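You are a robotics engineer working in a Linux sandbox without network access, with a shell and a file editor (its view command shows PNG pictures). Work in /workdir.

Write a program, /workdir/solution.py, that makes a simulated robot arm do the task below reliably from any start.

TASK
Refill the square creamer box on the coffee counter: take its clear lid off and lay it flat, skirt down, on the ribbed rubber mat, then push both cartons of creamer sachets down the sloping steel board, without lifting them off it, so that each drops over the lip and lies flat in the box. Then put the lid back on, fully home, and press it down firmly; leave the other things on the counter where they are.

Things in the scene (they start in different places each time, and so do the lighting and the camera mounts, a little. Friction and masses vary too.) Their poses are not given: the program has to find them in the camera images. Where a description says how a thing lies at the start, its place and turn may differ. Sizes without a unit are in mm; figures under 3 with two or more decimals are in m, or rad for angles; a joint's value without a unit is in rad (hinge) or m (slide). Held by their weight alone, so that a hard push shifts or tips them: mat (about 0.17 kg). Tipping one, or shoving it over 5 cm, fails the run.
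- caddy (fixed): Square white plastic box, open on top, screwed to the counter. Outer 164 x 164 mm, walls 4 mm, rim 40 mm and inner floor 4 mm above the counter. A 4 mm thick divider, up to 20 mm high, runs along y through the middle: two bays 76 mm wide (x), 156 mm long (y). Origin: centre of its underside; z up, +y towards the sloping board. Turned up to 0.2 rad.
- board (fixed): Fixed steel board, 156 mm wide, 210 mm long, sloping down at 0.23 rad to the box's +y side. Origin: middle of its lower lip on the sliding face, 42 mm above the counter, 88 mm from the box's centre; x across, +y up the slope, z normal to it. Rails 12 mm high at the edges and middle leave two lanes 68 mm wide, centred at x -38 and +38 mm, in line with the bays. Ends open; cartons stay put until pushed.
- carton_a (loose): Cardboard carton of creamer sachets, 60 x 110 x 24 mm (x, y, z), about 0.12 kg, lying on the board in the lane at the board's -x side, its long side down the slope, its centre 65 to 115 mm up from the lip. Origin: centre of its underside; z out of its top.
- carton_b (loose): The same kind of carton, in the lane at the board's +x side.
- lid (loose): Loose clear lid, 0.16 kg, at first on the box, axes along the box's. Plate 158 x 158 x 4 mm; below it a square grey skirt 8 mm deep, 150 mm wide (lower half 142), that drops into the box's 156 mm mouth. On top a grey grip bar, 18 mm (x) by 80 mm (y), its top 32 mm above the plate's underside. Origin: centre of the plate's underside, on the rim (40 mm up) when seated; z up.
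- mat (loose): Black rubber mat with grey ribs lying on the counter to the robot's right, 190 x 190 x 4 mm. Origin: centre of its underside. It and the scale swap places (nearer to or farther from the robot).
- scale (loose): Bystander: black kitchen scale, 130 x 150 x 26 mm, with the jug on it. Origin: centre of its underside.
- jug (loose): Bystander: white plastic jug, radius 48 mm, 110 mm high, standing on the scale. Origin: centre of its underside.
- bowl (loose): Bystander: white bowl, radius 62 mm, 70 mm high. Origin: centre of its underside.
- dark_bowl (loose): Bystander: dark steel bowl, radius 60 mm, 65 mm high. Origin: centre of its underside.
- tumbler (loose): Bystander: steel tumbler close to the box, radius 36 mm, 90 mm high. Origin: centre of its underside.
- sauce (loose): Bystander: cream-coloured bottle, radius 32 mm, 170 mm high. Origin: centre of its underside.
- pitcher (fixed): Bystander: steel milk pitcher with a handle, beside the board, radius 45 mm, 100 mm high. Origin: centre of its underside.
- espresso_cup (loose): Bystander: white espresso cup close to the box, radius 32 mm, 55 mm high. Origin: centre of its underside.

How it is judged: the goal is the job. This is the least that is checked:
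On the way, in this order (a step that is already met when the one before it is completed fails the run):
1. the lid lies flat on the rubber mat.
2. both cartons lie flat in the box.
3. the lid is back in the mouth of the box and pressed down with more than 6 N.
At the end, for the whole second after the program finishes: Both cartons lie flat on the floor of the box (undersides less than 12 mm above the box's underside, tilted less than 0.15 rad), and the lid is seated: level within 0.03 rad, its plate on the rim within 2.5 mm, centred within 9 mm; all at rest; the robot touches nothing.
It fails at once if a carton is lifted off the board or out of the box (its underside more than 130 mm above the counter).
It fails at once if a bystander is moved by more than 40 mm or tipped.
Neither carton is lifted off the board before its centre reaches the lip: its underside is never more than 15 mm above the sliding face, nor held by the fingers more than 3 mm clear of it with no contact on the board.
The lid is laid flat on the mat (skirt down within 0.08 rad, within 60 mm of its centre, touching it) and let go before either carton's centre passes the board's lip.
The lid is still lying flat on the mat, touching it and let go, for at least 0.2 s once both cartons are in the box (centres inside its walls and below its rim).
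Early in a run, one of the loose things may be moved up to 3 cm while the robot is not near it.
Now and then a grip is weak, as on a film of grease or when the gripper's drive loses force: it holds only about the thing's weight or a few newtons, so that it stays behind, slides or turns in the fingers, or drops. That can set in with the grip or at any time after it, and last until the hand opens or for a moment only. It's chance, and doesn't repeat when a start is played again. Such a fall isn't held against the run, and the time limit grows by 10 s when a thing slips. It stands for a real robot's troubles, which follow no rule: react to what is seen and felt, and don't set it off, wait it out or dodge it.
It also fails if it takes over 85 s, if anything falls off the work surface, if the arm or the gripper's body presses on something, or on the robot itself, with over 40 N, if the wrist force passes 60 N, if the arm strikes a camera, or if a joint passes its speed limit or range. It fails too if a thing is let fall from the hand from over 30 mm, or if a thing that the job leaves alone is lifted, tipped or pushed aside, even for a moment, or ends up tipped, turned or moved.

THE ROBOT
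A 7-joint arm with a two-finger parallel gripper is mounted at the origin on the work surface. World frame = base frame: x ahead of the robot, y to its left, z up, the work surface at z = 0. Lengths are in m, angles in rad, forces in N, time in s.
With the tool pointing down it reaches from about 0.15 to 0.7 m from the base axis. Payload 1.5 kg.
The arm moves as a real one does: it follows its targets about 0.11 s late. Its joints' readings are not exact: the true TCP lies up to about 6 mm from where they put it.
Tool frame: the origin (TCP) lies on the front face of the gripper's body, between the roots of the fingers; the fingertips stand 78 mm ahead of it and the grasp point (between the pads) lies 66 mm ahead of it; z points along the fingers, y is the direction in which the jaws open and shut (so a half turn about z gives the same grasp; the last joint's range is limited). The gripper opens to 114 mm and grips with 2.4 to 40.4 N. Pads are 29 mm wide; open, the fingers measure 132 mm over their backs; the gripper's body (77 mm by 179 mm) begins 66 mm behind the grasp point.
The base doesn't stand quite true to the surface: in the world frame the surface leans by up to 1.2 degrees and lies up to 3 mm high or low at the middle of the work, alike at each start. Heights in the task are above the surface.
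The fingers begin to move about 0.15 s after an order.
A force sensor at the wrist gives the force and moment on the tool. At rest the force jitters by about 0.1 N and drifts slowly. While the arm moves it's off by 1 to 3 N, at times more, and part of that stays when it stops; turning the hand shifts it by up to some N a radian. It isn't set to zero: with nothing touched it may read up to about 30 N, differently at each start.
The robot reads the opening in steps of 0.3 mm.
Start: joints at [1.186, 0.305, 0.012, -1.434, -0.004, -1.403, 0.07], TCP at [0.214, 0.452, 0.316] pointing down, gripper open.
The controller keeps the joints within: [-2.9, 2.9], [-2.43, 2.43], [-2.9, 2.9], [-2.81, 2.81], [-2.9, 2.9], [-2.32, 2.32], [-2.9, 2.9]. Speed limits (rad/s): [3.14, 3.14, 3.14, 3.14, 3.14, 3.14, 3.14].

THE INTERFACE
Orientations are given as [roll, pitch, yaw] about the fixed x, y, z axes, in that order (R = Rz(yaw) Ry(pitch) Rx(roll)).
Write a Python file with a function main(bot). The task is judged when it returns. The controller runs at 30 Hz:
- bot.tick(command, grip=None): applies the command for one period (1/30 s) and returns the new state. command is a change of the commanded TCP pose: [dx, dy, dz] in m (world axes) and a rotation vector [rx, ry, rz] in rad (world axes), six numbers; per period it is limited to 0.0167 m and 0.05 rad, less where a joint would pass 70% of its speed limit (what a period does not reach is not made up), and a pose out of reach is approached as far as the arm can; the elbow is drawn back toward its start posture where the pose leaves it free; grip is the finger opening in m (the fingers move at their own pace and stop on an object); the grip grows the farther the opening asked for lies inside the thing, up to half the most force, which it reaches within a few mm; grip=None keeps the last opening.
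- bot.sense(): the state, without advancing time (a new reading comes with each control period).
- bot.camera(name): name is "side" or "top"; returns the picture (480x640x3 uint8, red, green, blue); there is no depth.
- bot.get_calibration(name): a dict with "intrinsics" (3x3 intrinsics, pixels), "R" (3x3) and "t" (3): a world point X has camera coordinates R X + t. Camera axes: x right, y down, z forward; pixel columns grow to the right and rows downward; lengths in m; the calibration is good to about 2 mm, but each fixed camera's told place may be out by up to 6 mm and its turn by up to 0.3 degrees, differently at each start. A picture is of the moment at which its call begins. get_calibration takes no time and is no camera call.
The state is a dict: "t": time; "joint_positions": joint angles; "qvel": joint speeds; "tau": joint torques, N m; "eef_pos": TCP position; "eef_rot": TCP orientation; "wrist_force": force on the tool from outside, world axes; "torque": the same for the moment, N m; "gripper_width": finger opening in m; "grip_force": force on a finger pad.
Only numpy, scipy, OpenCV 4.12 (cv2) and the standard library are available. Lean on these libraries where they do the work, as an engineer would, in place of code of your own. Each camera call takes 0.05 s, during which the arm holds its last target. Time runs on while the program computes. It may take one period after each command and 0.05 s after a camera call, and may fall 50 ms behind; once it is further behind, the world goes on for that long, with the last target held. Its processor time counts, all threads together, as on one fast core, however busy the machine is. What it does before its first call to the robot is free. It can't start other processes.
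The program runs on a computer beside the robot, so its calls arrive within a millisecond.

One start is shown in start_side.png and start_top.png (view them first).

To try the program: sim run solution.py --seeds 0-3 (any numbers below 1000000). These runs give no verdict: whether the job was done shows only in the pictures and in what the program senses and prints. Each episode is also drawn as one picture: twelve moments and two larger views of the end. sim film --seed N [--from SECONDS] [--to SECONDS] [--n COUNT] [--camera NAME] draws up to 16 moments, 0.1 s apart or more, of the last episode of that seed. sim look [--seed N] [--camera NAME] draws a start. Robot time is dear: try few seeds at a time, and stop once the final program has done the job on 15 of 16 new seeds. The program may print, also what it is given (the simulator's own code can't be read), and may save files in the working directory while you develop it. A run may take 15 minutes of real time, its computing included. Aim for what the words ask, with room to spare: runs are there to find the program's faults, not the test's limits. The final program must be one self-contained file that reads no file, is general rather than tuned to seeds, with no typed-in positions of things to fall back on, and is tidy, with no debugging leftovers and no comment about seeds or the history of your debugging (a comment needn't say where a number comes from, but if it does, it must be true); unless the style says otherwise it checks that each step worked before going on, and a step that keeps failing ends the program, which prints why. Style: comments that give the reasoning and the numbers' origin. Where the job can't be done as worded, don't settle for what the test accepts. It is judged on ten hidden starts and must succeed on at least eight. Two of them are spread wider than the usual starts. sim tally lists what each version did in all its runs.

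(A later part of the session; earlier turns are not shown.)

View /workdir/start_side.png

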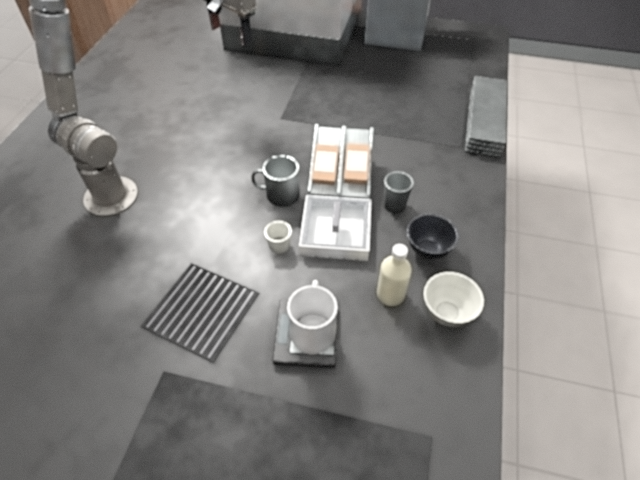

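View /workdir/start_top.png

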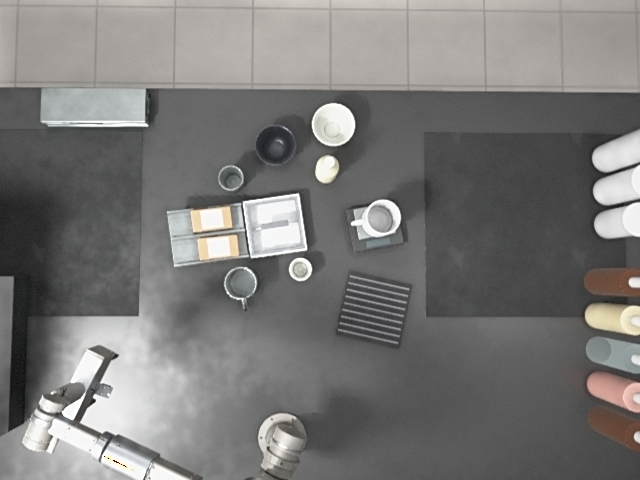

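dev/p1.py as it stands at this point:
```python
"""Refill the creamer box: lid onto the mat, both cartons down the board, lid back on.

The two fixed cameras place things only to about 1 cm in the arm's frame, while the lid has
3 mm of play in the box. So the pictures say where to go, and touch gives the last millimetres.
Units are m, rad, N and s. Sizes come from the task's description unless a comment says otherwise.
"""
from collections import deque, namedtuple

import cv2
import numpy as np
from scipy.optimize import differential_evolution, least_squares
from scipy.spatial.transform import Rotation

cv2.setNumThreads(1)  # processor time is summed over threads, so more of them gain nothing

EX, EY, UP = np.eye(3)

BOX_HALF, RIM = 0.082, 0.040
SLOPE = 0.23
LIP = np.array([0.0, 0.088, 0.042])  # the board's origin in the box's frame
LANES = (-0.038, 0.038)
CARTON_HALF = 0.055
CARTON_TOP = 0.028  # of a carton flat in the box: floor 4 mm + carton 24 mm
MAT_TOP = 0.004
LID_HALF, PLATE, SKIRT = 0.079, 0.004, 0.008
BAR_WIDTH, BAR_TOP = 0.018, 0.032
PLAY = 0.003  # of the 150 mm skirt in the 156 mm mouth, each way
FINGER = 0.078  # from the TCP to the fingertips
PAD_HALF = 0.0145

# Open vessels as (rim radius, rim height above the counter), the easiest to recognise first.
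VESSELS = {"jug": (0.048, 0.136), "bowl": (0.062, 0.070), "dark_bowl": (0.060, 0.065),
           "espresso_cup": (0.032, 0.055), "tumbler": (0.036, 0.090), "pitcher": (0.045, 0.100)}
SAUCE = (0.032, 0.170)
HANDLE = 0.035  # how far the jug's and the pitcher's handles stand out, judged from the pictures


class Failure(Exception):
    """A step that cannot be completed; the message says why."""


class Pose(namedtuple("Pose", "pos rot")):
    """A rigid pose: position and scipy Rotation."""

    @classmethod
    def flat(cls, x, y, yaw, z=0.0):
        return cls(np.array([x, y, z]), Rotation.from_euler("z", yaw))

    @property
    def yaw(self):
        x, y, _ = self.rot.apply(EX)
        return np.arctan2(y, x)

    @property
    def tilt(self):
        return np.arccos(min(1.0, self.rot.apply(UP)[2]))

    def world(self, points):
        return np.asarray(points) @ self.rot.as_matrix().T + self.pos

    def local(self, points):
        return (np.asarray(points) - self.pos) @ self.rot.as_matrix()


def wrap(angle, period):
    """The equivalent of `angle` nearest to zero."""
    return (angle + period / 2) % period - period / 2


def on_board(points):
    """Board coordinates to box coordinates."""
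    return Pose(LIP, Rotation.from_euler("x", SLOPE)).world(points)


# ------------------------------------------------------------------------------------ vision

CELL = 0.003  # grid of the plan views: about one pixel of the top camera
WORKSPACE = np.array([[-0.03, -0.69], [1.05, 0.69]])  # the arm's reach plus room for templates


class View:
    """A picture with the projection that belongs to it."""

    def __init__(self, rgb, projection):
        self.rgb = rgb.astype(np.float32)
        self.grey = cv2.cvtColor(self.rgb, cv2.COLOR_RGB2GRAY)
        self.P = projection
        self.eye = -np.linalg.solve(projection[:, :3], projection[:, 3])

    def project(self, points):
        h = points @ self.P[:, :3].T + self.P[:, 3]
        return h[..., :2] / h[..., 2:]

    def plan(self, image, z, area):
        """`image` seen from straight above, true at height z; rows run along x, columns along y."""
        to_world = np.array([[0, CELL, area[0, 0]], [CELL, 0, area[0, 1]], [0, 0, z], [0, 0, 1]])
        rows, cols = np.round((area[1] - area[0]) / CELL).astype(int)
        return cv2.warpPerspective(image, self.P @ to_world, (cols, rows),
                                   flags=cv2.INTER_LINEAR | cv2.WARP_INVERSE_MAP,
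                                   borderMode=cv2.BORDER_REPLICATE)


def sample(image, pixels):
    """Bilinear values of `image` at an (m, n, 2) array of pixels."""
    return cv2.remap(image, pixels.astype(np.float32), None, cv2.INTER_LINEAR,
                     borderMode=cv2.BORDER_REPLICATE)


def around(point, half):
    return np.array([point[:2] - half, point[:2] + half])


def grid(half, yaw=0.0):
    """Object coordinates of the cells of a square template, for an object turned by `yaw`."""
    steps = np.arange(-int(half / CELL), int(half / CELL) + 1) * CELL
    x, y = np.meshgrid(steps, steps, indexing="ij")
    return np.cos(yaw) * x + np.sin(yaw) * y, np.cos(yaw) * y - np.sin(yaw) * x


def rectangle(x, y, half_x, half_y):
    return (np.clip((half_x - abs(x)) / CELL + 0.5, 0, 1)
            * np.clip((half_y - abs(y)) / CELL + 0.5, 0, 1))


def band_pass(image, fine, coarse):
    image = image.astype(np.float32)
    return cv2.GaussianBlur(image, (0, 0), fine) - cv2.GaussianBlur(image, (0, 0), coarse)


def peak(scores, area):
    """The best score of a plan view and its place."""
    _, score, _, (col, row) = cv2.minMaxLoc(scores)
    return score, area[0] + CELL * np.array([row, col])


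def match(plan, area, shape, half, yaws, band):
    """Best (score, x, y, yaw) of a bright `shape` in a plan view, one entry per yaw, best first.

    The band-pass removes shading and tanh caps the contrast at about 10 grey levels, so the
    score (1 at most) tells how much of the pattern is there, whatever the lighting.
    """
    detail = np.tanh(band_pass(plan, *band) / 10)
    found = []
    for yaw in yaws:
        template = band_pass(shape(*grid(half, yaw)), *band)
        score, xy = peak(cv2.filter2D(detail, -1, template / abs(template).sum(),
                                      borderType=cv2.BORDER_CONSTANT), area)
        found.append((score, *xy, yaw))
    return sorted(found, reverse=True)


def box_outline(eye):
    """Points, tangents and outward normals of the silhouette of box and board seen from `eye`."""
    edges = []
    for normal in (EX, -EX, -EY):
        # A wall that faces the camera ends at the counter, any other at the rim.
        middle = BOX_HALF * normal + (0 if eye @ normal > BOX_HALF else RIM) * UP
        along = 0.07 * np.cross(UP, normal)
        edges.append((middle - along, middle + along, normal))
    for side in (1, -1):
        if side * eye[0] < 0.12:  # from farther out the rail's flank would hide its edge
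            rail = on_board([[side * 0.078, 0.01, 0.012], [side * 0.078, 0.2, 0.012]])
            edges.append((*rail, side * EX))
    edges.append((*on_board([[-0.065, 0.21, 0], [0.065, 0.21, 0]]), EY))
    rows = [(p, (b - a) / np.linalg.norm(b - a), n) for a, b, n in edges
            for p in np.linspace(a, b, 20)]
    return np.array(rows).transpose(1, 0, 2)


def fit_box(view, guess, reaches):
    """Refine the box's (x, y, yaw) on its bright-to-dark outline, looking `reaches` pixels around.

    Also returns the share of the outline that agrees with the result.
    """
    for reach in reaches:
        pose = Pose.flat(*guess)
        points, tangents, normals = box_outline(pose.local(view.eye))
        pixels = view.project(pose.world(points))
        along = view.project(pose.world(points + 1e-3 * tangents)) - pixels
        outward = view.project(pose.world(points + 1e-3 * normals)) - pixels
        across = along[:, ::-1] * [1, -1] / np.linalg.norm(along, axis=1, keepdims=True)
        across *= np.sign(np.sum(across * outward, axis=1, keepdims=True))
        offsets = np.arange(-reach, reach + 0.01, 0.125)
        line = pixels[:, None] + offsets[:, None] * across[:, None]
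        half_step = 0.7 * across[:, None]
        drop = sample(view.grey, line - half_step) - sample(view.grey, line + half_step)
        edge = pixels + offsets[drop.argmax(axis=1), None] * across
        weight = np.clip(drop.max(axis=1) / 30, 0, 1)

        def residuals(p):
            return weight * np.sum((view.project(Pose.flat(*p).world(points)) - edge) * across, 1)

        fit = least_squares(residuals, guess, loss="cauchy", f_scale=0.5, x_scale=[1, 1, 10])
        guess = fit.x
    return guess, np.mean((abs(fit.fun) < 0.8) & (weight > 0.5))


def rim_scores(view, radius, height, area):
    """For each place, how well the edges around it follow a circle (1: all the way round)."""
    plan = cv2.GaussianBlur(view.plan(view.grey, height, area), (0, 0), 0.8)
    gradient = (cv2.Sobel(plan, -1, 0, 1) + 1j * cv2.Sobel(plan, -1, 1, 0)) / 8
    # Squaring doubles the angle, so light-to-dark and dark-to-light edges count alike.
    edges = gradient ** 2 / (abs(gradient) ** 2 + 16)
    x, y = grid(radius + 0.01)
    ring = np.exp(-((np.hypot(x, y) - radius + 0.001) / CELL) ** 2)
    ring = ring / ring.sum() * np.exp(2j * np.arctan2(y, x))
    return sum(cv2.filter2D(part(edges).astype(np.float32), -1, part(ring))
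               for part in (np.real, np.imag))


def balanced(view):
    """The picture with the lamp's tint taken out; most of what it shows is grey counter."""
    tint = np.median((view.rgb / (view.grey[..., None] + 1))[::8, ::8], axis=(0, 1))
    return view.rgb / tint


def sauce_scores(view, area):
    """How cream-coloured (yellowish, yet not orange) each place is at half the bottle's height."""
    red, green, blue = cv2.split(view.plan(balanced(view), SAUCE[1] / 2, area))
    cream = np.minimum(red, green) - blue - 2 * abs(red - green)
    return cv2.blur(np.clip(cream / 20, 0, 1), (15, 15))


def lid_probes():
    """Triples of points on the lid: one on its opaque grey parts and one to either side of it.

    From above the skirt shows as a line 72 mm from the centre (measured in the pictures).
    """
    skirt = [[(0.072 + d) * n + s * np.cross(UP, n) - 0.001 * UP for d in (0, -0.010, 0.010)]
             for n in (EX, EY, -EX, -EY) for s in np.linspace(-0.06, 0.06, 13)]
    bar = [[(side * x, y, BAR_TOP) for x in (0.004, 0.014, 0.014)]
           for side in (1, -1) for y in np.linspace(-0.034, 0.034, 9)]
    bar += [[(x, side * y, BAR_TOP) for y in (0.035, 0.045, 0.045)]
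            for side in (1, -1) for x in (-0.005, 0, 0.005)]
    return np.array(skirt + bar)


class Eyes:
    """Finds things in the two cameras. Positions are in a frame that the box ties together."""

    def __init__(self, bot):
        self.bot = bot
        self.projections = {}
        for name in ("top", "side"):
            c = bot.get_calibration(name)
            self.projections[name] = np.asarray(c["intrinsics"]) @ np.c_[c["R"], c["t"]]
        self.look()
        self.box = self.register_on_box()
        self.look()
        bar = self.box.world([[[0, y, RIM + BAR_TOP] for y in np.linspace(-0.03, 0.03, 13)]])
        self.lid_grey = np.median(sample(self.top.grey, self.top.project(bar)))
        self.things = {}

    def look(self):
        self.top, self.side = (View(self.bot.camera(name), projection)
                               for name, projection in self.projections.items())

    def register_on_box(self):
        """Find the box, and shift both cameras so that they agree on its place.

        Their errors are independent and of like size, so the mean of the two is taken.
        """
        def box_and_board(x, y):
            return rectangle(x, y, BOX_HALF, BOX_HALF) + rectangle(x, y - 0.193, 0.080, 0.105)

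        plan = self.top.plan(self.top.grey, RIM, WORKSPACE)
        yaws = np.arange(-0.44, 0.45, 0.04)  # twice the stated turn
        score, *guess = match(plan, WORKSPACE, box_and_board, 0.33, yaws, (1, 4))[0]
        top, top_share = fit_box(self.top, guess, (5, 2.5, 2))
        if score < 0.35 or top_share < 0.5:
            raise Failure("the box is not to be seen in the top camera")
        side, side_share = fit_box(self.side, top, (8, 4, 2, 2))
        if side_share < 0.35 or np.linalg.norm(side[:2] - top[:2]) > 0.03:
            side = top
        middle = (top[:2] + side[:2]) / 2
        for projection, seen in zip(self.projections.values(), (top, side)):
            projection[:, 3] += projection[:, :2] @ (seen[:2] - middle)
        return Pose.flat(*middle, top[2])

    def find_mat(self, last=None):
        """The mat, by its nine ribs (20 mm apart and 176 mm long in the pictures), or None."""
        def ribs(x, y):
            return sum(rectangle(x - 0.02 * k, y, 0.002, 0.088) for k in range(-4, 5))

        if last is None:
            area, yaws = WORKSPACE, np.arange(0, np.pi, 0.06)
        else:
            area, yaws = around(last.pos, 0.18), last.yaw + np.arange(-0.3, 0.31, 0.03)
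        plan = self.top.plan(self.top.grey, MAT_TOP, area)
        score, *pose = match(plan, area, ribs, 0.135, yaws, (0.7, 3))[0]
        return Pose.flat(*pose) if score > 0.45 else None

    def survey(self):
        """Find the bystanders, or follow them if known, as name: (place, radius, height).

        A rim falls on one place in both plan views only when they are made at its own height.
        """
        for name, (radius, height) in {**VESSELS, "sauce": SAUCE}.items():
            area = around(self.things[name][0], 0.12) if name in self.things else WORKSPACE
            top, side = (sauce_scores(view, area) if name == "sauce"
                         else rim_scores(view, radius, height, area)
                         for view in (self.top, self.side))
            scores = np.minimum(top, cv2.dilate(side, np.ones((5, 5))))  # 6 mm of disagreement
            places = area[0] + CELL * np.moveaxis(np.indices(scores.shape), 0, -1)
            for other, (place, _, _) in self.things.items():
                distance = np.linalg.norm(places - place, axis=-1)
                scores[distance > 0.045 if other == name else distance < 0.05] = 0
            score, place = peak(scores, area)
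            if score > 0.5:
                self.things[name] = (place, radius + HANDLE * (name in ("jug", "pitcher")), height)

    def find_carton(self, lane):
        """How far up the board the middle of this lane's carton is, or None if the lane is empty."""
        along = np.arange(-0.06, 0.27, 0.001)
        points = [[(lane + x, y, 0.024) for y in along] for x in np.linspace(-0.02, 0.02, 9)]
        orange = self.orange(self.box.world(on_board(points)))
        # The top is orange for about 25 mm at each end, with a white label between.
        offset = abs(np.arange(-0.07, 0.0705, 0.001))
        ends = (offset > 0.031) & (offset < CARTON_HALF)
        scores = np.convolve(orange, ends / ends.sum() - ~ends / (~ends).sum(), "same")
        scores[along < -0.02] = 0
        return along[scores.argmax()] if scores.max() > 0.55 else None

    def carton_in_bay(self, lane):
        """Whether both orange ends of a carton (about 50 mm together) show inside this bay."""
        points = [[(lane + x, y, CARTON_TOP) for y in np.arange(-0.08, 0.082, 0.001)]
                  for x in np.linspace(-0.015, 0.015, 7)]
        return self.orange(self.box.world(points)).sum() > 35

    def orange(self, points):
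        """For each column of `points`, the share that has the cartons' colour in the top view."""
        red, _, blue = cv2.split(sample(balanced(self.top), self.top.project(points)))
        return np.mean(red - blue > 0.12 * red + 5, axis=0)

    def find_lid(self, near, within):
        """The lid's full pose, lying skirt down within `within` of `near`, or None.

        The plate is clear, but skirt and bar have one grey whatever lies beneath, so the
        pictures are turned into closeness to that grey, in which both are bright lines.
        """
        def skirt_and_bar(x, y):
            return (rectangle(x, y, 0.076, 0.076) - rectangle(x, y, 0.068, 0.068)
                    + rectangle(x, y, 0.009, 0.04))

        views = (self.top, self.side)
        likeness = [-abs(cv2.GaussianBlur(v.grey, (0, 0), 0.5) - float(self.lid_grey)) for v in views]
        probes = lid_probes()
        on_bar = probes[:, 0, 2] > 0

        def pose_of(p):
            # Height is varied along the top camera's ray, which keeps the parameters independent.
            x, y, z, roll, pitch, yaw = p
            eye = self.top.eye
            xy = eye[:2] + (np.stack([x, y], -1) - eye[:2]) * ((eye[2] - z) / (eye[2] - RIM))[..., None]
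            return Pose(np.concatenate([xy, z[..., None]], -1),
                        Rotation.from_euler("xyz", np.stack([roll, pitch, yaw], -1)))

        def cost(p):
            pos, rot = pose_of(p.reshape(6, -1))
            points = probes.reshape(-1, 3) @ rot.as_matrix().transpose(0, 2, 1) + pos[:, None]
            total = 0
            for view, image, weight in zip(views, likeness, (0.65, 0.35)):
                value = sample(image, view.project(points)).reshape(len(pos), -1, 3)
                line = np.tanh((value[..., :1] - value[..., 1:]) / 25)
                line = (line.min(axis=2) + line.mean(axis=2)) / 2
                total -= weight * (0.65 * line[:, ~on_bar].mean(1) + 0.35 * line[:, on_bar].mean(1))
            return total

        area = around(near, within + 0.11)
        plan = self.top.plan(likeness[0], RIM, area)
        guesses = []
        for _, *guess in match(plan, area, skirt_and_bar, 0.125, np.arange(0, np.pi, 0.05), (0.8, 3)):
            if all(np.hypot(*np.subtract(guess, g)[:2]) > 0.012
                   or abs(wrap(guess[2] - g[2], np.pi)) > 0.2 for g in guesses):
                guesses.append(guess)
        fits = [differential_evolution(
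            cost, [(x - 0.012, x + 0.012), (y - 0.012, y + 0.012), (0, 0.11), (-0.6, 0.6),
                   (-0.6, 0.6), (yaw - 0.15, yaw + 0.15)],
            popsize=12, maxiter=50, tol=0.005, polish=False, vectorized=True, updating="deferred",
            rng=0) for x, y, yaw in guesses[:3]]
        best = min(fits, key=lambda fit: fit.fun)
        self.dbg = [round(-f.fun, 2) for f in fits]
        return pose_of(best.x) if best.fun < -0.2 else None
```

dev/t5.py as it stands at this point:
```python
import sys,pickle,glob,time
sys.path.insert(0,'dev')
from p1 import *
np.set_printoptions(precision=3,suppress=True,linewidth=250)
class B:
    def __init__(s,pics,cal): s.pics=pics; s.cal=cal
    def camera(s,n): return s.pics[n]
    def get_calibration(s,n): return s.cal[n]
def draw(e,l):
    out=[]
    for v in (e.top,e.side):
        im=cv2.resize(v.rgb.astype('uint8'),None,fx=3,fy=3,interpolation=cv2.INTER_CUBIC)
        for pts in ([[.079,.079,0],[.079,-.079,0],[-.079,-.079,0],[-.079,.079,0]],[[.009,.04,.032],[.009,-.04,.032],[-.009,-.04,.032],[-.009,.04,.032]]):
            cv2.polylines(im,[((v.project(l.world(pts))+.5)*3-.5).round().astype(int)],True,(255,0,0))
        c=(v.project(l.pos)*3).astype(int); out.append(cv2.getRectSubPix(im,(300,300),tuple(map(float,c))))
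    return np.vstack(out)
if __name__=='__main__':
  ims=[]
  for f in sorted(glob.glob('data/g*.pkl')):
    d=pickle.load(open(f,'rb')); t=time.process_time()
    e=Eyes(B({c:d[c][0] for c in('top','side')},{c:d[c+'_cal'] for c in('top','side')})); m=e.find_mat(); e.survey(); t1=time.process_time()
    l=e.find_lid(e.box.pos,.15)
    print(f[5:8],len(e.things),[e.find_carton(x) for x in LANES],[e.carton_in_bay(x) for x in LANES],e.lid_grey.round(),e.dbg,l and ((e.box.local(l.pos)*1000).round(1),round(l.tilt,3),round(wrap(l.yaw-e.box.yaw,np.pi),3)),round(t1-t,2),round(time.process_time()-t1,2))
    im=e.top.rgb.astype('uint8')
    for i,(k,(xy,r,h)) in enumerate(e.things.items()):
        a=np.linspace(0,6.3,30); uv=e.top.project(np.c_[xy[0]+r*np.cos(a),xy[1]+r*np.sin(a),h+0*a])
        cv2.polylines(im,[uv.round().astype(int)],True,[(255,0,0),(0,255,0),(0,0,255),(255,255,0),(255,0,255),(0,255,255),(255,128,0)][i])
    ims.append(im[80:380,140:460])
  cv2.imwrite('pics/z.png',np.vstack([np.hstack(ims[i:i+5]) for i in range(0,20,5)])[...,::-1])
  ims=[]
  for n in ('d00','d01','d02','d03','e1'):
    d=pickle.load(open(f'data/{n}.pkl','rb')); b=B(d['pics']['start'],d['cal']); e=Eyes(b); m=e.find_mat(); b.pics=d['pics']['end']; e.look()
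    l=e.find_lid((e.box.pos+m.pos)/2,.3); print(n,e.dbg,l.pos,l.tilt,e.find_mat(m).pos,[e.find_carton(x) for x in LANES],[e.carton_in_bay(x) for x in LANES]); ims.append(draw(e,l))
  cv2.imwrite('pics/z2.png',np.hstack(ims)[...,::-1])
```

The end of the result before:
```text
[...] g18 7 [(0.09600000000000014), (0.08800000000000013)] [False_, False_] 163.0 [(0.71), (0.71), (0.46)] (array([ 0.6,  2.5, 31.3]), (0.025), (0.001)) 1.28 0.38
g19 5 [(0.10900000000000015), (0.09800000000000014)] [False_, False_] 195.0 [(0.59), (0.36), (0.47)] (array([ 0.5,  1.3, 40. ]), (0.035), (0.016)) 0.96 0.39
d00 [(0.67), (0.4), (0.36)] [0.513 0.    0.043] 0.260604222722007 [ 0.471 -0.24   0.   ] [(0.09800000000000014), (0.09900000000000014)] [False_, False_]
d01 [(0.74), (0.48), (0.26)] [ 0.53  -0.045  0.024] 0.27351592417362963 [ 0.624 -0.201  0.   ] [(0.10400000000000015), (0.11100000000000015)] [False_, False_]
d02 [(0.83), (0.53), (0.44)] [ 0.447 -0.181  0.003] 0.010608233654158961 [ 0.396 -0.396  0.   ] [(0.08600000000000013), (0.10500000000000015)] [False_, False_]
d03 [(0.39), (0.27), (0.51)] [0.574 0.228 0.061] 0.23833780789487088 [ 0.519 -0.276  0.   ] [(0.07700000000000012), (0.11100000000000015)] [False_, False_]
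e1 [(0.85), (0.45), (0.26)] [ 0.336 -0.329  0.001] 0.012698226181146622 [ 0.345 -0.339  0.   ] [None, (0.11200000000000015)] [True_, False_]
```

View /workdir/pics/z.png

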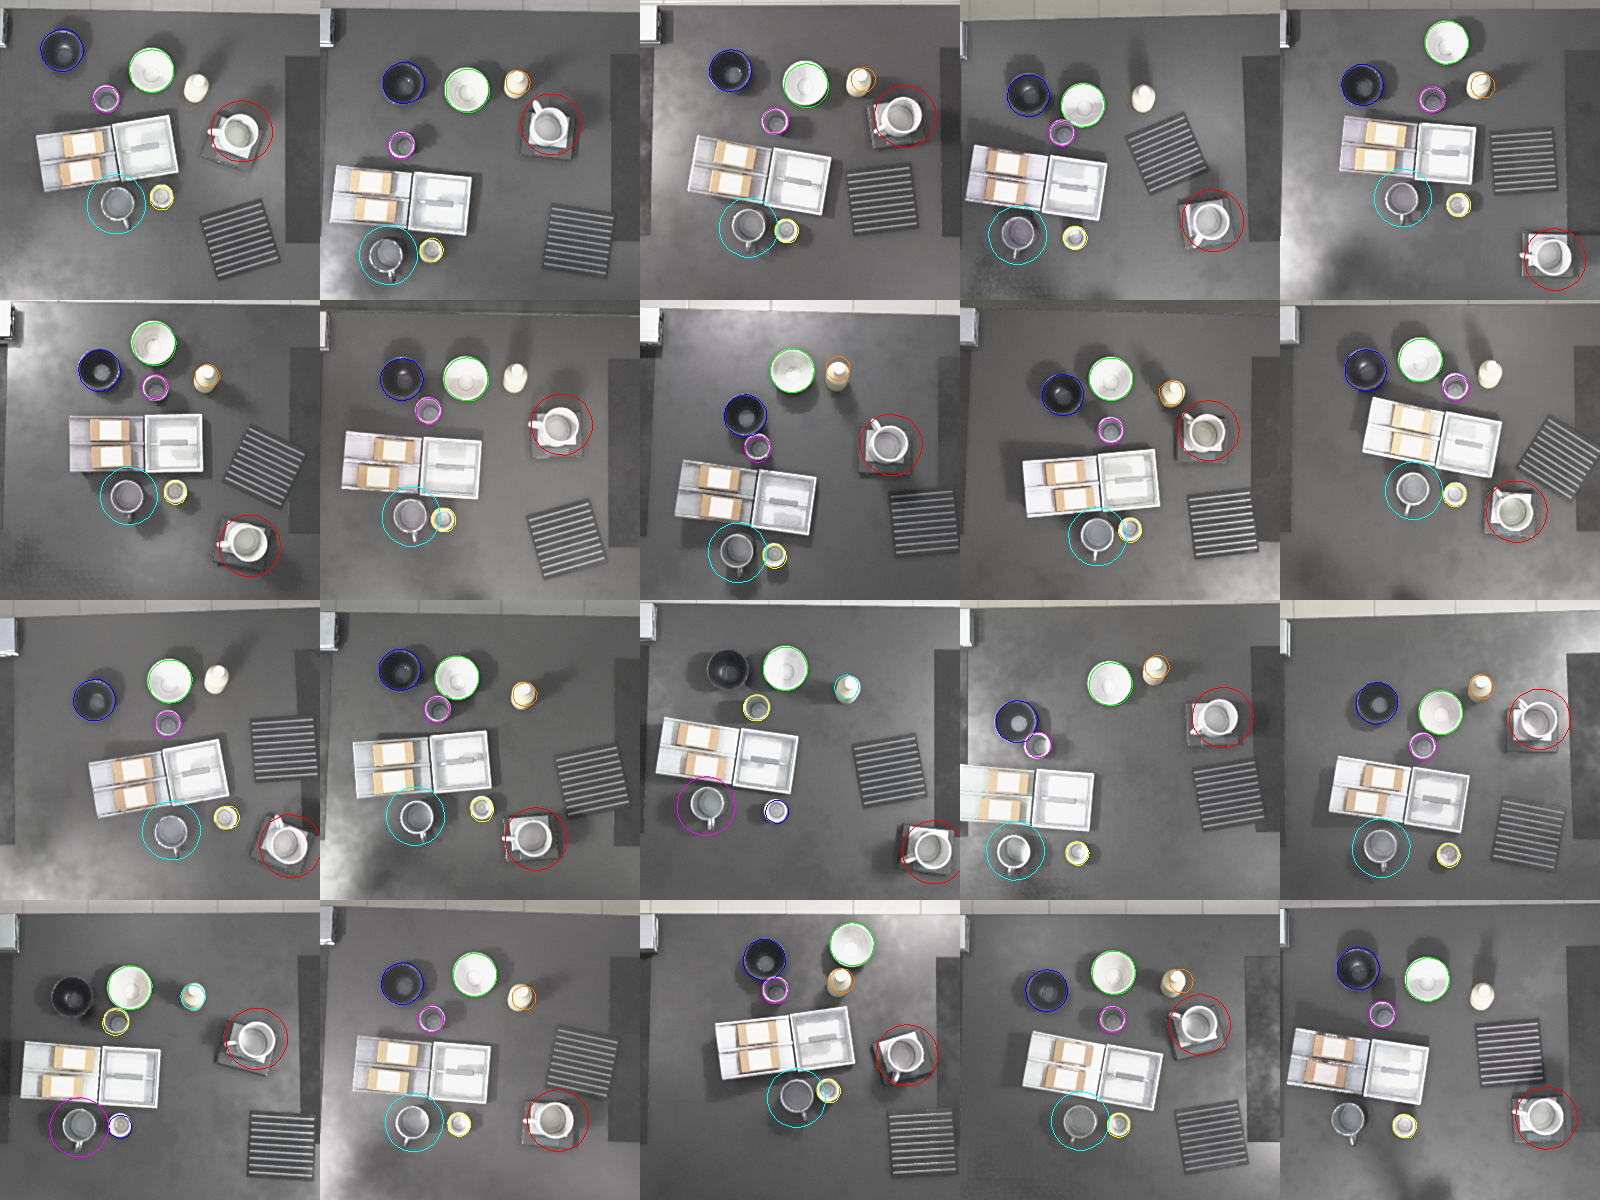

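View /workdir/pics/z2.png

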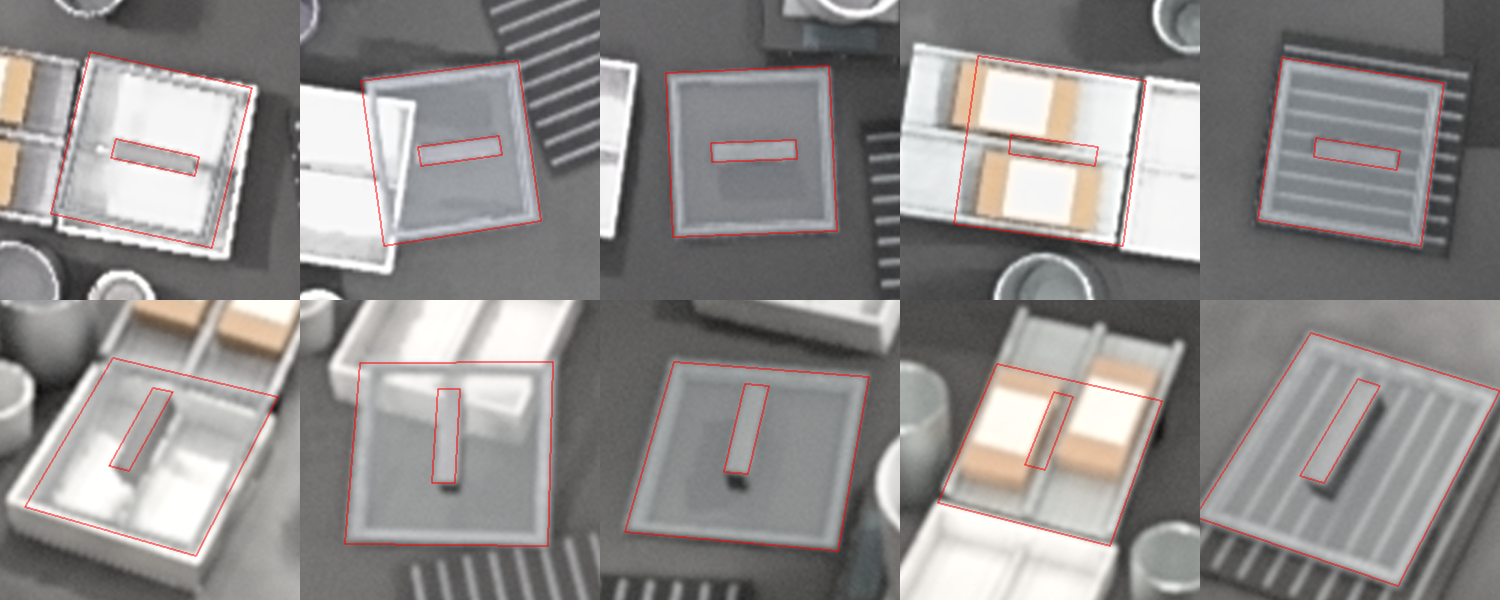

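```bash
cd /workdir; python3 - <<'E'
s=open('dev/p1.py').read()
a=s.index('def peak('); b=s.index('def box_outline')
s=s[:a]+'''def places(area, shape):
    """World (x, y) of every cell of a plan view."""
    return area[0] + CELL * np.moveaxis(np.indices(shape), 0, -1)


def match(plan, area, shape, half, yaws, band):
    """Rows of (score, x, y, yaw) where a bright `shape` fits a plan view, best first.

    The band-pass removes shading and tanh caps the contrast at about 10 grey levels, so the
    score (1 at most) tells how much of the pattern is there, whatever the lighting.
    """
    detail = np.tanh(band_pass(plan, *band) / 10)
    templates = (band_pass(shape(*grid(half, yaw)), *band) for yaw in yaws)
    scores = np.array([cv2.filter2D(detail, -1, t / abs(t).sum(), borderType=cv2.BORDER_CONSTANT)
                       for t in templates])
    best = scores.max(axis=0)
    peaks = best == cv2.dilate(best, np.ones((7, 7)))
    found = np.c_[best[peaks], places(area, best.shape)[peaks], yaws[scores[:, peaks].argmax(0)]]
    return found[np.argsort(-found[:, 0])]


'''+s[b:]
s=s.replace('''        self.lid_grey = np.median(sample(self.top.grey, self.top.project(bar)))
''','''        self.lid_greys = [float(np.median(sample(view.grey, view.project(bar))))
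                          for view in (self.top, self.side)]
''')
a=s.index('            places = area[0]'); b=s.index('    def find_carton')
s=s[:a]+'''            cells = places(area, scores.shape)
            for other, (place, _, _) in self.things.items():
                distance = np.linalg.norm(cells - place, axis=-1)
                scores[distance > 0.045 if other == name else distance < 0.05] = 0
            self.sc[name]=scores.max().round(2)
            if scores.max() > 0.5:
                place = cells.reshape(-1, 2)[scores.argmax()]
                self.things[name] = (place, radius + HANDLE * (name == "jug"), height)

'''+s[b:]
s=s.replace("self.things = {}","self.things = {}; self.sc={}")
s=s.replace('''    return cv2.blur(np.clip(cream / 20, 0, 1), (15, 15))''','''    return cv2.blur(np.clip(cream / 10, 0, 1), (15, 15))''').replace("blue - 2 * abs(red - green)","blue - abs(red - green)")
s=s.replace('''def lid_probes():''','''def likeness(view, grey):
    """How near each pixel is to an even patch of this grey (0: exactly; else negative).

    Any edge from dark to white passes through the grey too; its steepness gives it away.
    """
    image = cv2.GaussianBlur(view.grey, (0, 0), 0.5)
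    steepness = cv2.magnitude(cv2.Sobel(image, -1, 1, 0), cv2.Sobel(image, -1, 0, 1)) / 8
    return -np.minimum(np.maximum(abs(image - grey), 1.5 * steepness), 80)


def lid_probes():''')
s=s.replace('''        likeness = [-abs(cv2.GaussianBlur(v.grey, (0, 0), 0.5) - float(self.lid_grey)) for v in views]
''','''        images = [likeness(view, grey) for view, grey in zip(views, self.lid_greys)]
''').replace("zip(views, likeness,","zip(views, images,")
a=s.index('        area = around(near, within')
s=s[:a]+'''        area = around(near, within + 0.11)
        plan = self.top.plan(images[0], RIM, area)
        found = match(plan, area, skirt_and_bar, 0.125, np.arange(0, np.pi, 0.05), (0.8, 3))
        found = found[np.linalg.norm(found[:, 1:3] - near[:2], axis=1) < within]
        self.dbg=found[:3,0].round(2).tolist()
        guesses = [(x, y, yaw + turn) for score, x, y, yaw in found[:2] if score > 0.75 * found[0, 0]
                   for turn in (0, np.pi / 2)]  # the square skirt fits a quarter turn on as well
        fits = [differential_evolution(
            cost, [(x - 0.012, x + 0.012), (y - 0.012, y + 0.012), (0, 0.11), (-0.6, 0.6),
                   (-0.6, 0.6), (yaw - 0.15, yaw + 0.15)],
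            popsize=12, maxiter=50, tol=0.005, polish=False, vectorized=True, updating="deferred",
            rng=0) for x, y, yaw in guesses]
        best = min(fits, key=lambda fit: fit.fun)
        self.dbg += [round(-f.fun, 2) for f in fits]
        return pose_of(best.x) if best.fun < -0.2 else None
'''
open('dev/p1.py','w').write(s)
t=open('dev/t5.py').read()
t=t.replace("[e.find_carton(x) for x in LANES],[e.carton_in_bay(x) for x in LANES],e.lid_grey.round()","np.array(list(e.sc.values())),np.round(e.lid_greys)")
open('dev/t5.py','w').write(t)
E
OMP_NUM_THREADS=1 python3 dev/t5.py | sed 's/np.float64//g;s/np.float32//g;s/np\.//g'
```

```text
g00 7 [0.84 0.82 0.59 0.79 0.8  0.64 0.77] [192. 206.] [0.54, 0.35, 0.29, (0.61), (0.43)] (array([-0.9,  0.5, 36.5]), (0.026), (0.005)) 1.56 0.42
g01 7 [0.8  0.81 0.65 0.7  0.84 0.62 0.97] [192. 249.] [0.51, 0.31, 0.28, (0.52), (0.32)] (array([ 0.9, -0.6, 38.3]), (0.036), (0.009)) 1.42 0.32
g02 7 [0.83 0.7  0.74 0.83 0.83 0.69 0.89] [176. 189.] [0.57, 0.39, 0.37, (0.61), (0.4)] (array([ 0.8, -2.1, 30.6]), (0.108), (0.01)) 1.01 0.29
g03 7 [0.84 0.9  0.51 0.82 0.76 0.65 0.8 ] [183. 179.] [0.57, 0.32, 0.31, (0.64), (0.38)] (array([ 0.9,  1.1, 33.9]), (0.052), (0.019)) 1.15 0.33
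g04 7 [0.77 0.88 0.69 0.76 0.82 0.8  0.83] [186. 255.] [0.57, 0.38, 0.3, (0.6), (0.42)] (array([ 0.7,  1.1, 31.2]), (0.065), (-0.004)) 1.1 0.33
g05 7 [0.83 0.83 0.71 0.84 0.81 0.74 0.97] [189. 182.] [0.52, 0.34, 0.29, (0.59), (0.37)] (array([-0.6,  1.4, 35.1]), (0.031), (-0.004)) 1.05 0.28
g06 7 [0.81 0.81 0.56 0.74 0.77 0.63 0.78] [191. 178.] [0.57, 0.33, 0.32, (0.57), (0.31)] (array([ 0.9,  0.2, 34.2]), (0.034), (-0.009)) 1.11 0.31
g07 7 [0.85 0.9  0.62 0.83 0.7  0.7  0.98] [164. 157.] [0.53, 0.35, 0.3, (0.62), (0.34)] (array([-0.8, -0.4, 27.5]), (0.127), (0.017)) 1.08 0.28
g08 7 [0.85 0.9  0.53 0.84 0.79 0.66 0.84] [199. 185.] [0.5, 0.3, 0.29, (0.52), (0.29)] (array([ 0.1, -1.4, 38.1]), (0.041), (0.009)) 1.38 0.44
g09 7 [0.76 0.85 0.54 0.84 0.73 0.71 0.66] [194. 199.] [0.58, 0.33, 0.3, (0.66), (0.39)] (array([ 1.3,  0.4, 31. ]), (0.038), (-0.007)) 1.38 0.43
g10 7 [0.84 0.8  0.59 0.7  0.74 0.77 0.79] [192. 218.] [0.57, 0.34, 0.32, (0.61), (0.4)] (array([ 0.2,  1.3, 36.5]), (0.081), (0.004)) 1.38 0.35
g11 7 [0.83 0.89 0.68 0.69 0.85 0.86 0.91] [192. 246.] [0.56, 0.38, 0.32, (0.58), (0.36)] (array([-0.9, -0.2, 47.7]), (0.095), (-0.0)) 1.01 0.28
g12 6 [0.85 0.87 0.49 0.82 0.77 0.63 0.95] [168. 165.] [0.57, 0.32, 0.31, (0.74), (0.49)] (array([ 0.3,  2.6, 34.3]), (0.016), (0.007)) 1.07 0.28
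g13 7 [0.81 0.73 0.62 0.84 0.89 0.82 0.96] [207. 205.] [0.53, 0.32, 0.29, (0.59), (0.37)] (array([ 0.4,  0.9, 28.6]), (0.006), (0.008)) 1.02 0.3
g14 7 [0.75 0.89 0.54 0.83 0.7  0.64 0.91] [170. 171.] [0.57, 0.31, 0.31, (0.72), (0.48)] (array([-0.8,  0.9, 32.5]), (0.057), (0.018)) 1.02 0.28
g15 6 [0.85 0.92 0.47 0.78 0.7  0.6  0.96] [179. 180.] [0.59, 0.38, 0.33, (0.72), (0.38)] (array([ 1.3, -0.7, 38. ]), (0.042), (0.006)) 1.29 0.38
g16 7 [0.84 0.87 0.65 0.87 0.76 0.83 0.81] [193. 244.] [0.55, 0.37, 0.28, (0.53), (0.35)] (array([ 1.3,  0.9, 37.9]), (0.043), (0.001)) 1.15 0.32
g17 7 [0.84 0.94 0.67 0.87 0.81 0.76 0.95] [184. 181.] [0.49, 0.27, 0.26, (0.55), (0.37)] (array([-0.1,  0.9, 32.8]), (0.073), (0.002)) 1.04 0.33
g18 7 [0.8  0.93 0.56 0.81 0.75 0.75 0.9 ] [163. 185.] [0.56, 0.38, 0.33, (0.74), (0.46)] (array([ 0.8,  2.1, 32.4]), (0.023), (0.002)) 1.1 0.31
g19 6 [0.85 0.9  0.55 0.85 0.68 0.42 0.77] [195. 180.] [0.53, 0.33, 0.28, (0.51), (0.28)] (array([ 0.7,  1. , 33.8]), (0.036), (0.013)) 1.41 0.42
d00 [0.51, 0.35, 0.28, (0.58), (0.37)] [ 0.511 -0.001  0.049] 0.34127862332214565 [ 0.471 -0.24   0.   ] [(0.09800000000000014), (0.09900000000000014)] [False_, False_]
d01 [0.42, 0.31, 0.29, (0.66), (0.44)] [ 0.53  -0.044  0.024] 0.2671404243469126 [ 0.624 -0.201  0.   ] [(0.10400000000000015), (0.11100000000000015)] [False_, False_]
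d02 [0.52, 0.31, 0.29, (0.69), (0.44)] [ 0.447 -0.181  0.004] 0.011908680510386665 [ 0.396 -0.396  0.   ] [(0.08600000000000013), (0.10500000000000015)] [False_, False_]
d03 [0.29, 0.23, 0.21, (0.28), (0.21), (0.16), (0.13)] [0.555 0.076 0.022] 0.1639835012103006 [ 0.519 -0.276  0.   ] [(0.07700000000000012), (0.11100000000000015)] [False_, False_]
e1 [0.57, 0.3, 0.3, (0.69), (0.46)] [ 0.337 -0.329  0.   ] 0.023115488377943416 [ 0.345 -0.339  0.   ] [None, (0.11200000000000015)] [True_, False_]
```

```bash
cd /workdir; cat > dev/t6.py <<'E'
import sys; sys.path.insert(0,'dev')
from t5 import *
r=[]
for n in ('d03','d02'):
    d=pickle.load(open(f'data/{n}.pkl','rb')); b=B(d['pics']['start'],d['cal']); e=Eyes(b); m=e.find_mat(); b.pics=d['pics']['end']; e.look(); print(e.lid_greys,e.box.pos,m.pos)
    A=around((e.box.pos+m.pos)/2,.3)
    r.append(np.hstack([e.top.plan(e.top.grey,RIM,A),255+3*e.top.plan(likeness(e.top,e.lid_greys[0]),RIM,A),e.side.plan(e.side.grey,0,A),255+3*e.side.plan(likeness(e.side,e.lid_greys[1]),0,A)]))
    print(r[-1][110,20:110].astype(int))
cv2.imwrite('pics/z.png',cv2.resize(np.vstack(r),None,fx=2.2,fy=2.2).astype('uint8'))
E
python3 dev/t6.py
```

View /workdir/pics/z.png

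```text
[167.9376220703125, 165.38565063476562] [0.554 0.072 0.   ] [ 0.531 -0.282  0.   ]
[163 157 151 141 126 114 100  90  85  80  78  77  76  76  76  75  74  73  72  73  74  76  80  86  93  98 104 110 116 123 133 138 144 144 146 157 172 188 175 165 147 144 142 140 140 139 141 138 138 139 141 139 140 140 140 140 141 139 138 137 142 148
 148 150 149 151 155 154 152 154 156 156 155 156 155 155 156 157 156 155 153 151 150 148 171 183 190 139  96  85]
[163.83863830566406, 158.10826110839844] [0.453 0.022 0.   ] [ 0.408 -0.381  0.   ]
[113 109 108 103  99  96  92  88  82  74  73  67  62  59  59  61  60  56  54  55  58  57  55  55  55  52  54  52  50  49  48  49  52  54  56  57  59  60  63  66  72  77  84  91  84  58  57  70  78  80  83  84  83  84  94 121 148 163 157 135 131 131
 130 130 130 133 130 129 130 129 129 128 128 128 127 127 125 130 129 130 127 128 126 129 130 129 129 127 128 130]
```

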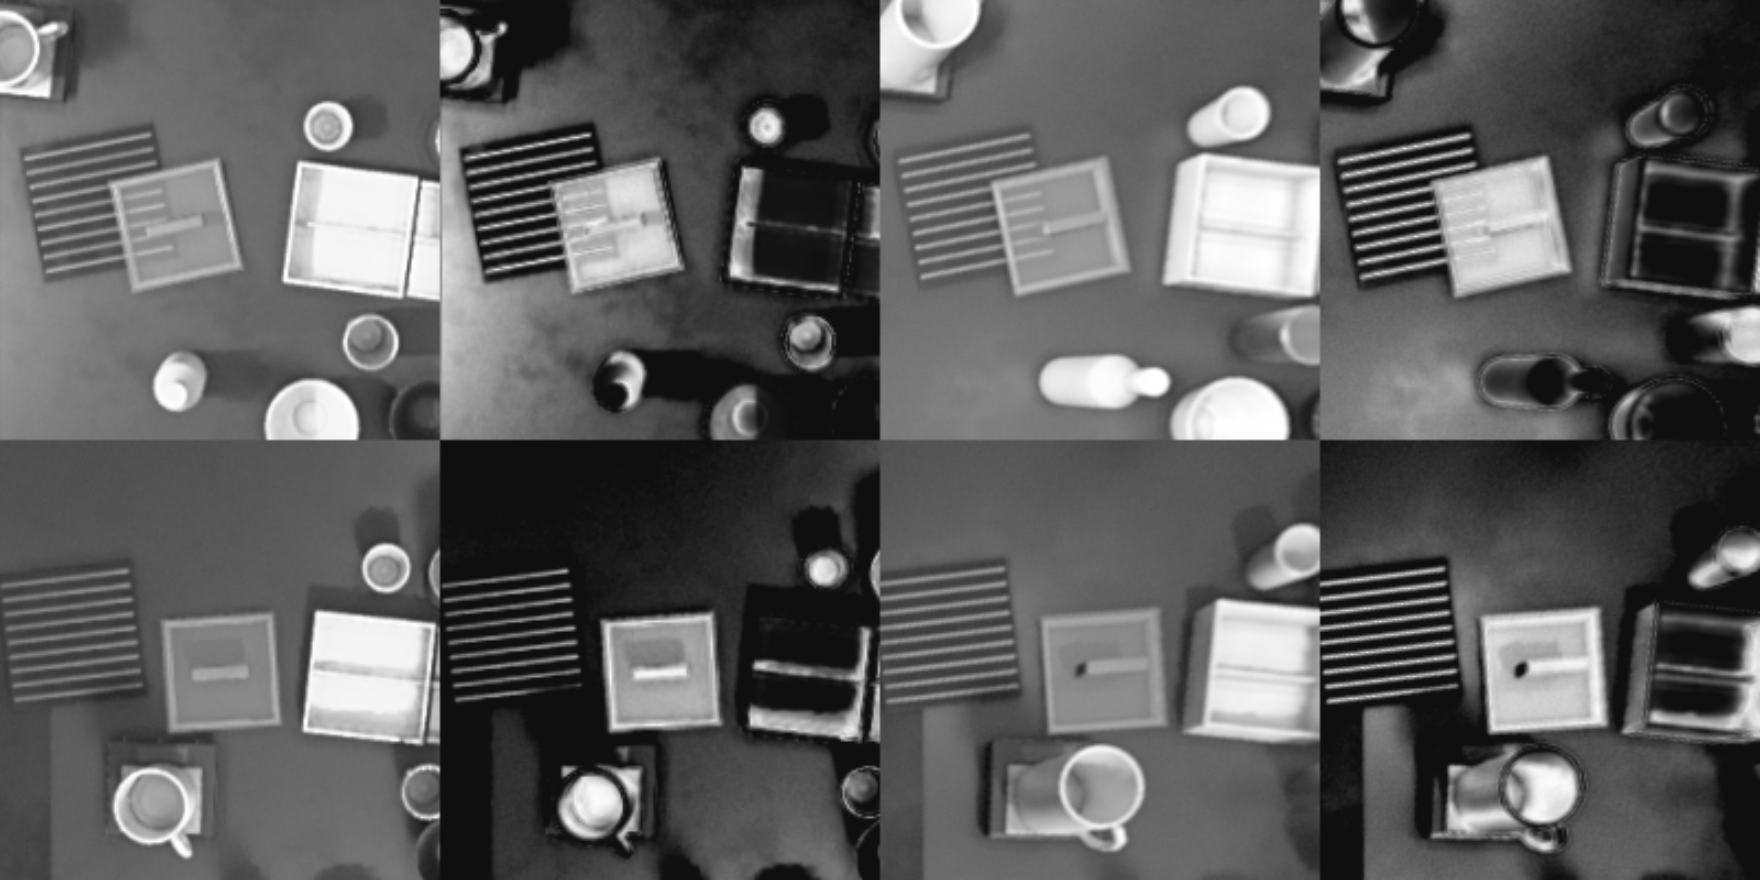

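```bash
cd /workdir; python3 - <<'E'
s=open('dev/p1.py').read()
a=s.index('def likeness'); b=s.index('def lid_probes')
s=s[:a]+'''def likeness(view, grey, box):
    """A picture in which the lid's grey skirt and bar are bright lines on any background.

    Over the white box, where `grey` was measured, that is closeness to it. On the dark counter
    the light differs and the lid is simply the brighter thing, so the mark is set higher.
    Any edge from dark to white passes through the grey too; its steepness gives it away.
    """
    corners = [(x, y, z) for x in (-BOX_HALF, BOX_HALF) for y in (-BOX_HALF, BOX_HALF) for z in (0, RIM)]
    mark = np.full_like(view.grey, grey + 40)
    cv2.fillConvexPoly(mark, cv2.convexHull(view.project(box.world(corners)).round().astype(np.int32)), grey)
    image = cv2.GaussianBlur(view.grey, (0, 0), 0.5)
    steepness = cv2.magnitude(cv2.Sobel(image, -1, 1, 0), cv2.Sobel(image, -1, 0, 1)) / 8
    return -np.minimum(np.maximum(abs(image - mark), 1.5 * steepness), 110)


'''+s[b:]
s=s.replace("likeness(view, grey) for","likeness(view, grey, self.box) for")
s=s.replace('''lying skirt down within `within` of `near`, or None.

        The plate is clear, but skirt and bar have one grey whatever lies beneath, so the
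        pictures are turned into closeness to that grey, in which both are bright lines.
''','''lying skirt down within `within` of `near`, or None.

        The plate is clear, so this goes by skirt and bar: a template in the top view gives
        first guesses, and both views together then give height and tilt.
''')
open('dev/p1.py','w').write(s)
E
OMP_NUM_THREADS=1 python3 dev/t5.py | sed 's/np.float64//g;s/np.float32//g;s/np\.//g' | cut -c1-4,40-
```

View /workdir/pics/z2.png

```text
g00 77] [192. 206.] [0.57, 0.38, 0.32, (0.61), (0.44)] (array([ 0.6,  0.2, 18.9]), (0.212), (-0.001)) 1.09 0.28
g01 97] [192. 249.] [0.54, 0.36, 0.27, (0.52), (0.32)] (array([ 0.7, -0.8, 38.4]), (0.036), (0.008)) 0.99 0.32
g02 89] [176. 189.] [0.61, 0.44, 0.38, (0.62), (0.41)] (array([ 0.9, -2.1, 30.9]), (0.113), (0.018)) 0.98 0.33
g03 8 ] [183. 179.] [0.6, 0.36, 0.32, (0.64), (0.38)] (array([ 1. ,  1.2, 33.9]), (0.047), (0.022)) 1.23 0.34
g04 83] [186. 255.] [0.6, 0.41, 0.34, (0.6), (0.42)] (array([ 0.7,  1.1, 31.5]), (0.062), (-0.003)) 1.25 0.29
g05 97] [189. 182.] [0.56, 0.36, 0.29, (0.6), (0.37)] (array([-0.6,  1.4, 34.5]), (0.042), (-0.006)) 0.97 0.3
g06 78] [191. 178.] [0.58, 0.38, 0.34, (0.57), (0.31)] (array([ 0.5, -0.1, 34.2]), (0.021), (-0.01)) 0.98 0.31
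g07 98] [164. 157.] [0.58, 0.39, 0.32, (0.62), (0.34)] (array([-0.8, -0.5, 27.7]), (0.129), (0.021)) 0.99 0.29
g08 84] [199. 185.] [0.54, 0.33, 0.31, (0.52), (0.3)] (array([ 0.1, -1. , 38.1]), (0.037), (0.008)) 0.98 0.3
g09 66] [194. 199.] [0.59, 0.35, 0.35, (0.66), (0.4)] (array([ 1.5,  0.8, 31.2]), (0.04), (-0.004)) 1.01 0.25
g10 79] [192. 218.] [0.59, 0.4, 0.32, (0.61), (0.4)] (array([ 0.2,  1.3, 36.9]), (0.08), (-0.001)) 1.1 0.35
g11 91] [192. 246.] [0.58, 0.39, 0.34, (0.53), (0.36)] (array([-1.3, -7.2, 50.2]), (0.464), (-0.016)) 0.99 0.3
g12 95] [168. 165.] [0.61, 0.45, 0.34, (0.75), (0.49)] (array([ 0.1,  2.5, 35. ]), (0.021), (0.005)) 1.13 0.38
g13 96] [207. 205.] [0.53, 0.31, 0.31, (0.59), (0.37)] (array([ 0.4,  0.6, 28.9]), (0.006), (0.006)) 0.98 0.34
g14 91] [170. 171.] [0.59, 0.34, 0.32, (0.72), (0.46)] (array([-0.9,  0.8, 32.8]), (0.056), (0.016)) 1.19 0.3
g15 96] [179. 180.] [0.61, 0.46, 0.34, (0.72), (0.41)] (array([ 1.1, -0.7, 37.8]), (0.036), (0.003)) 0.98 0.29
g16 81] [193. 244.] [0.56, 0.38, 0.29, (0.53), (0.33)] (array([ 1.3,  1.3, 39.8]), (0.065), (-0.008)) 1.02 0.3
g17 95] [184. 181.] [0.53, 0.28, 0.26, (0.55), (0.37)] (array([-0.3,  0.6, 33.6]), (0.067), (0.004)) 0.98 0.28
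g18 9 ] [163. 185.] [0.62, 0.47, 0.42, (0.75), (0.48), (0.64), (0.38)] (array([ 0.2,  3.1, 30.9]), (0.013), (-0.007)) 1.02 0.46
g19 77] [195. 180.] [0.56, 0.36, 0.31, (0.51), (0.28)] (array([ 0.5,  0.3, 34.9]), (0.048), (0.008)) 1.03 0.31
d00  0.512 -0.001  0.049] 0.34233102467508875 [ 0.471 -0.24   0.   ] [(0.09800000000000014), (0.09900000000000014)] [False_, False_]
d01 0.28), (0.19)] [ 0.531 -0.045  0.024] 0.27349565108314894 [ 0.624 -0.201  0.   ] [(0.10400000000000015), (0.11100000000000015)] [False_, False_]
d02 [ 0.447 -0.181  0.003] 0.009908925238428238 [ 0.396 -0.396  0.   ] [(0.08600000000000013), (0.10500000000000015)] [False_, False_]
d03  0.551 -0.169  0.007] 0.01037217216612441 [ 0.519 -0.276  0.   ] [(0.07700000000000012), (0.11100000000000015)] [False_, False_]
e1 [0.337 -0.329  0.   ] 0.033470555976066026 [ 0.345 -0.339  0.   ] [None, (0.11200000000000015)] [True_, False_]
```

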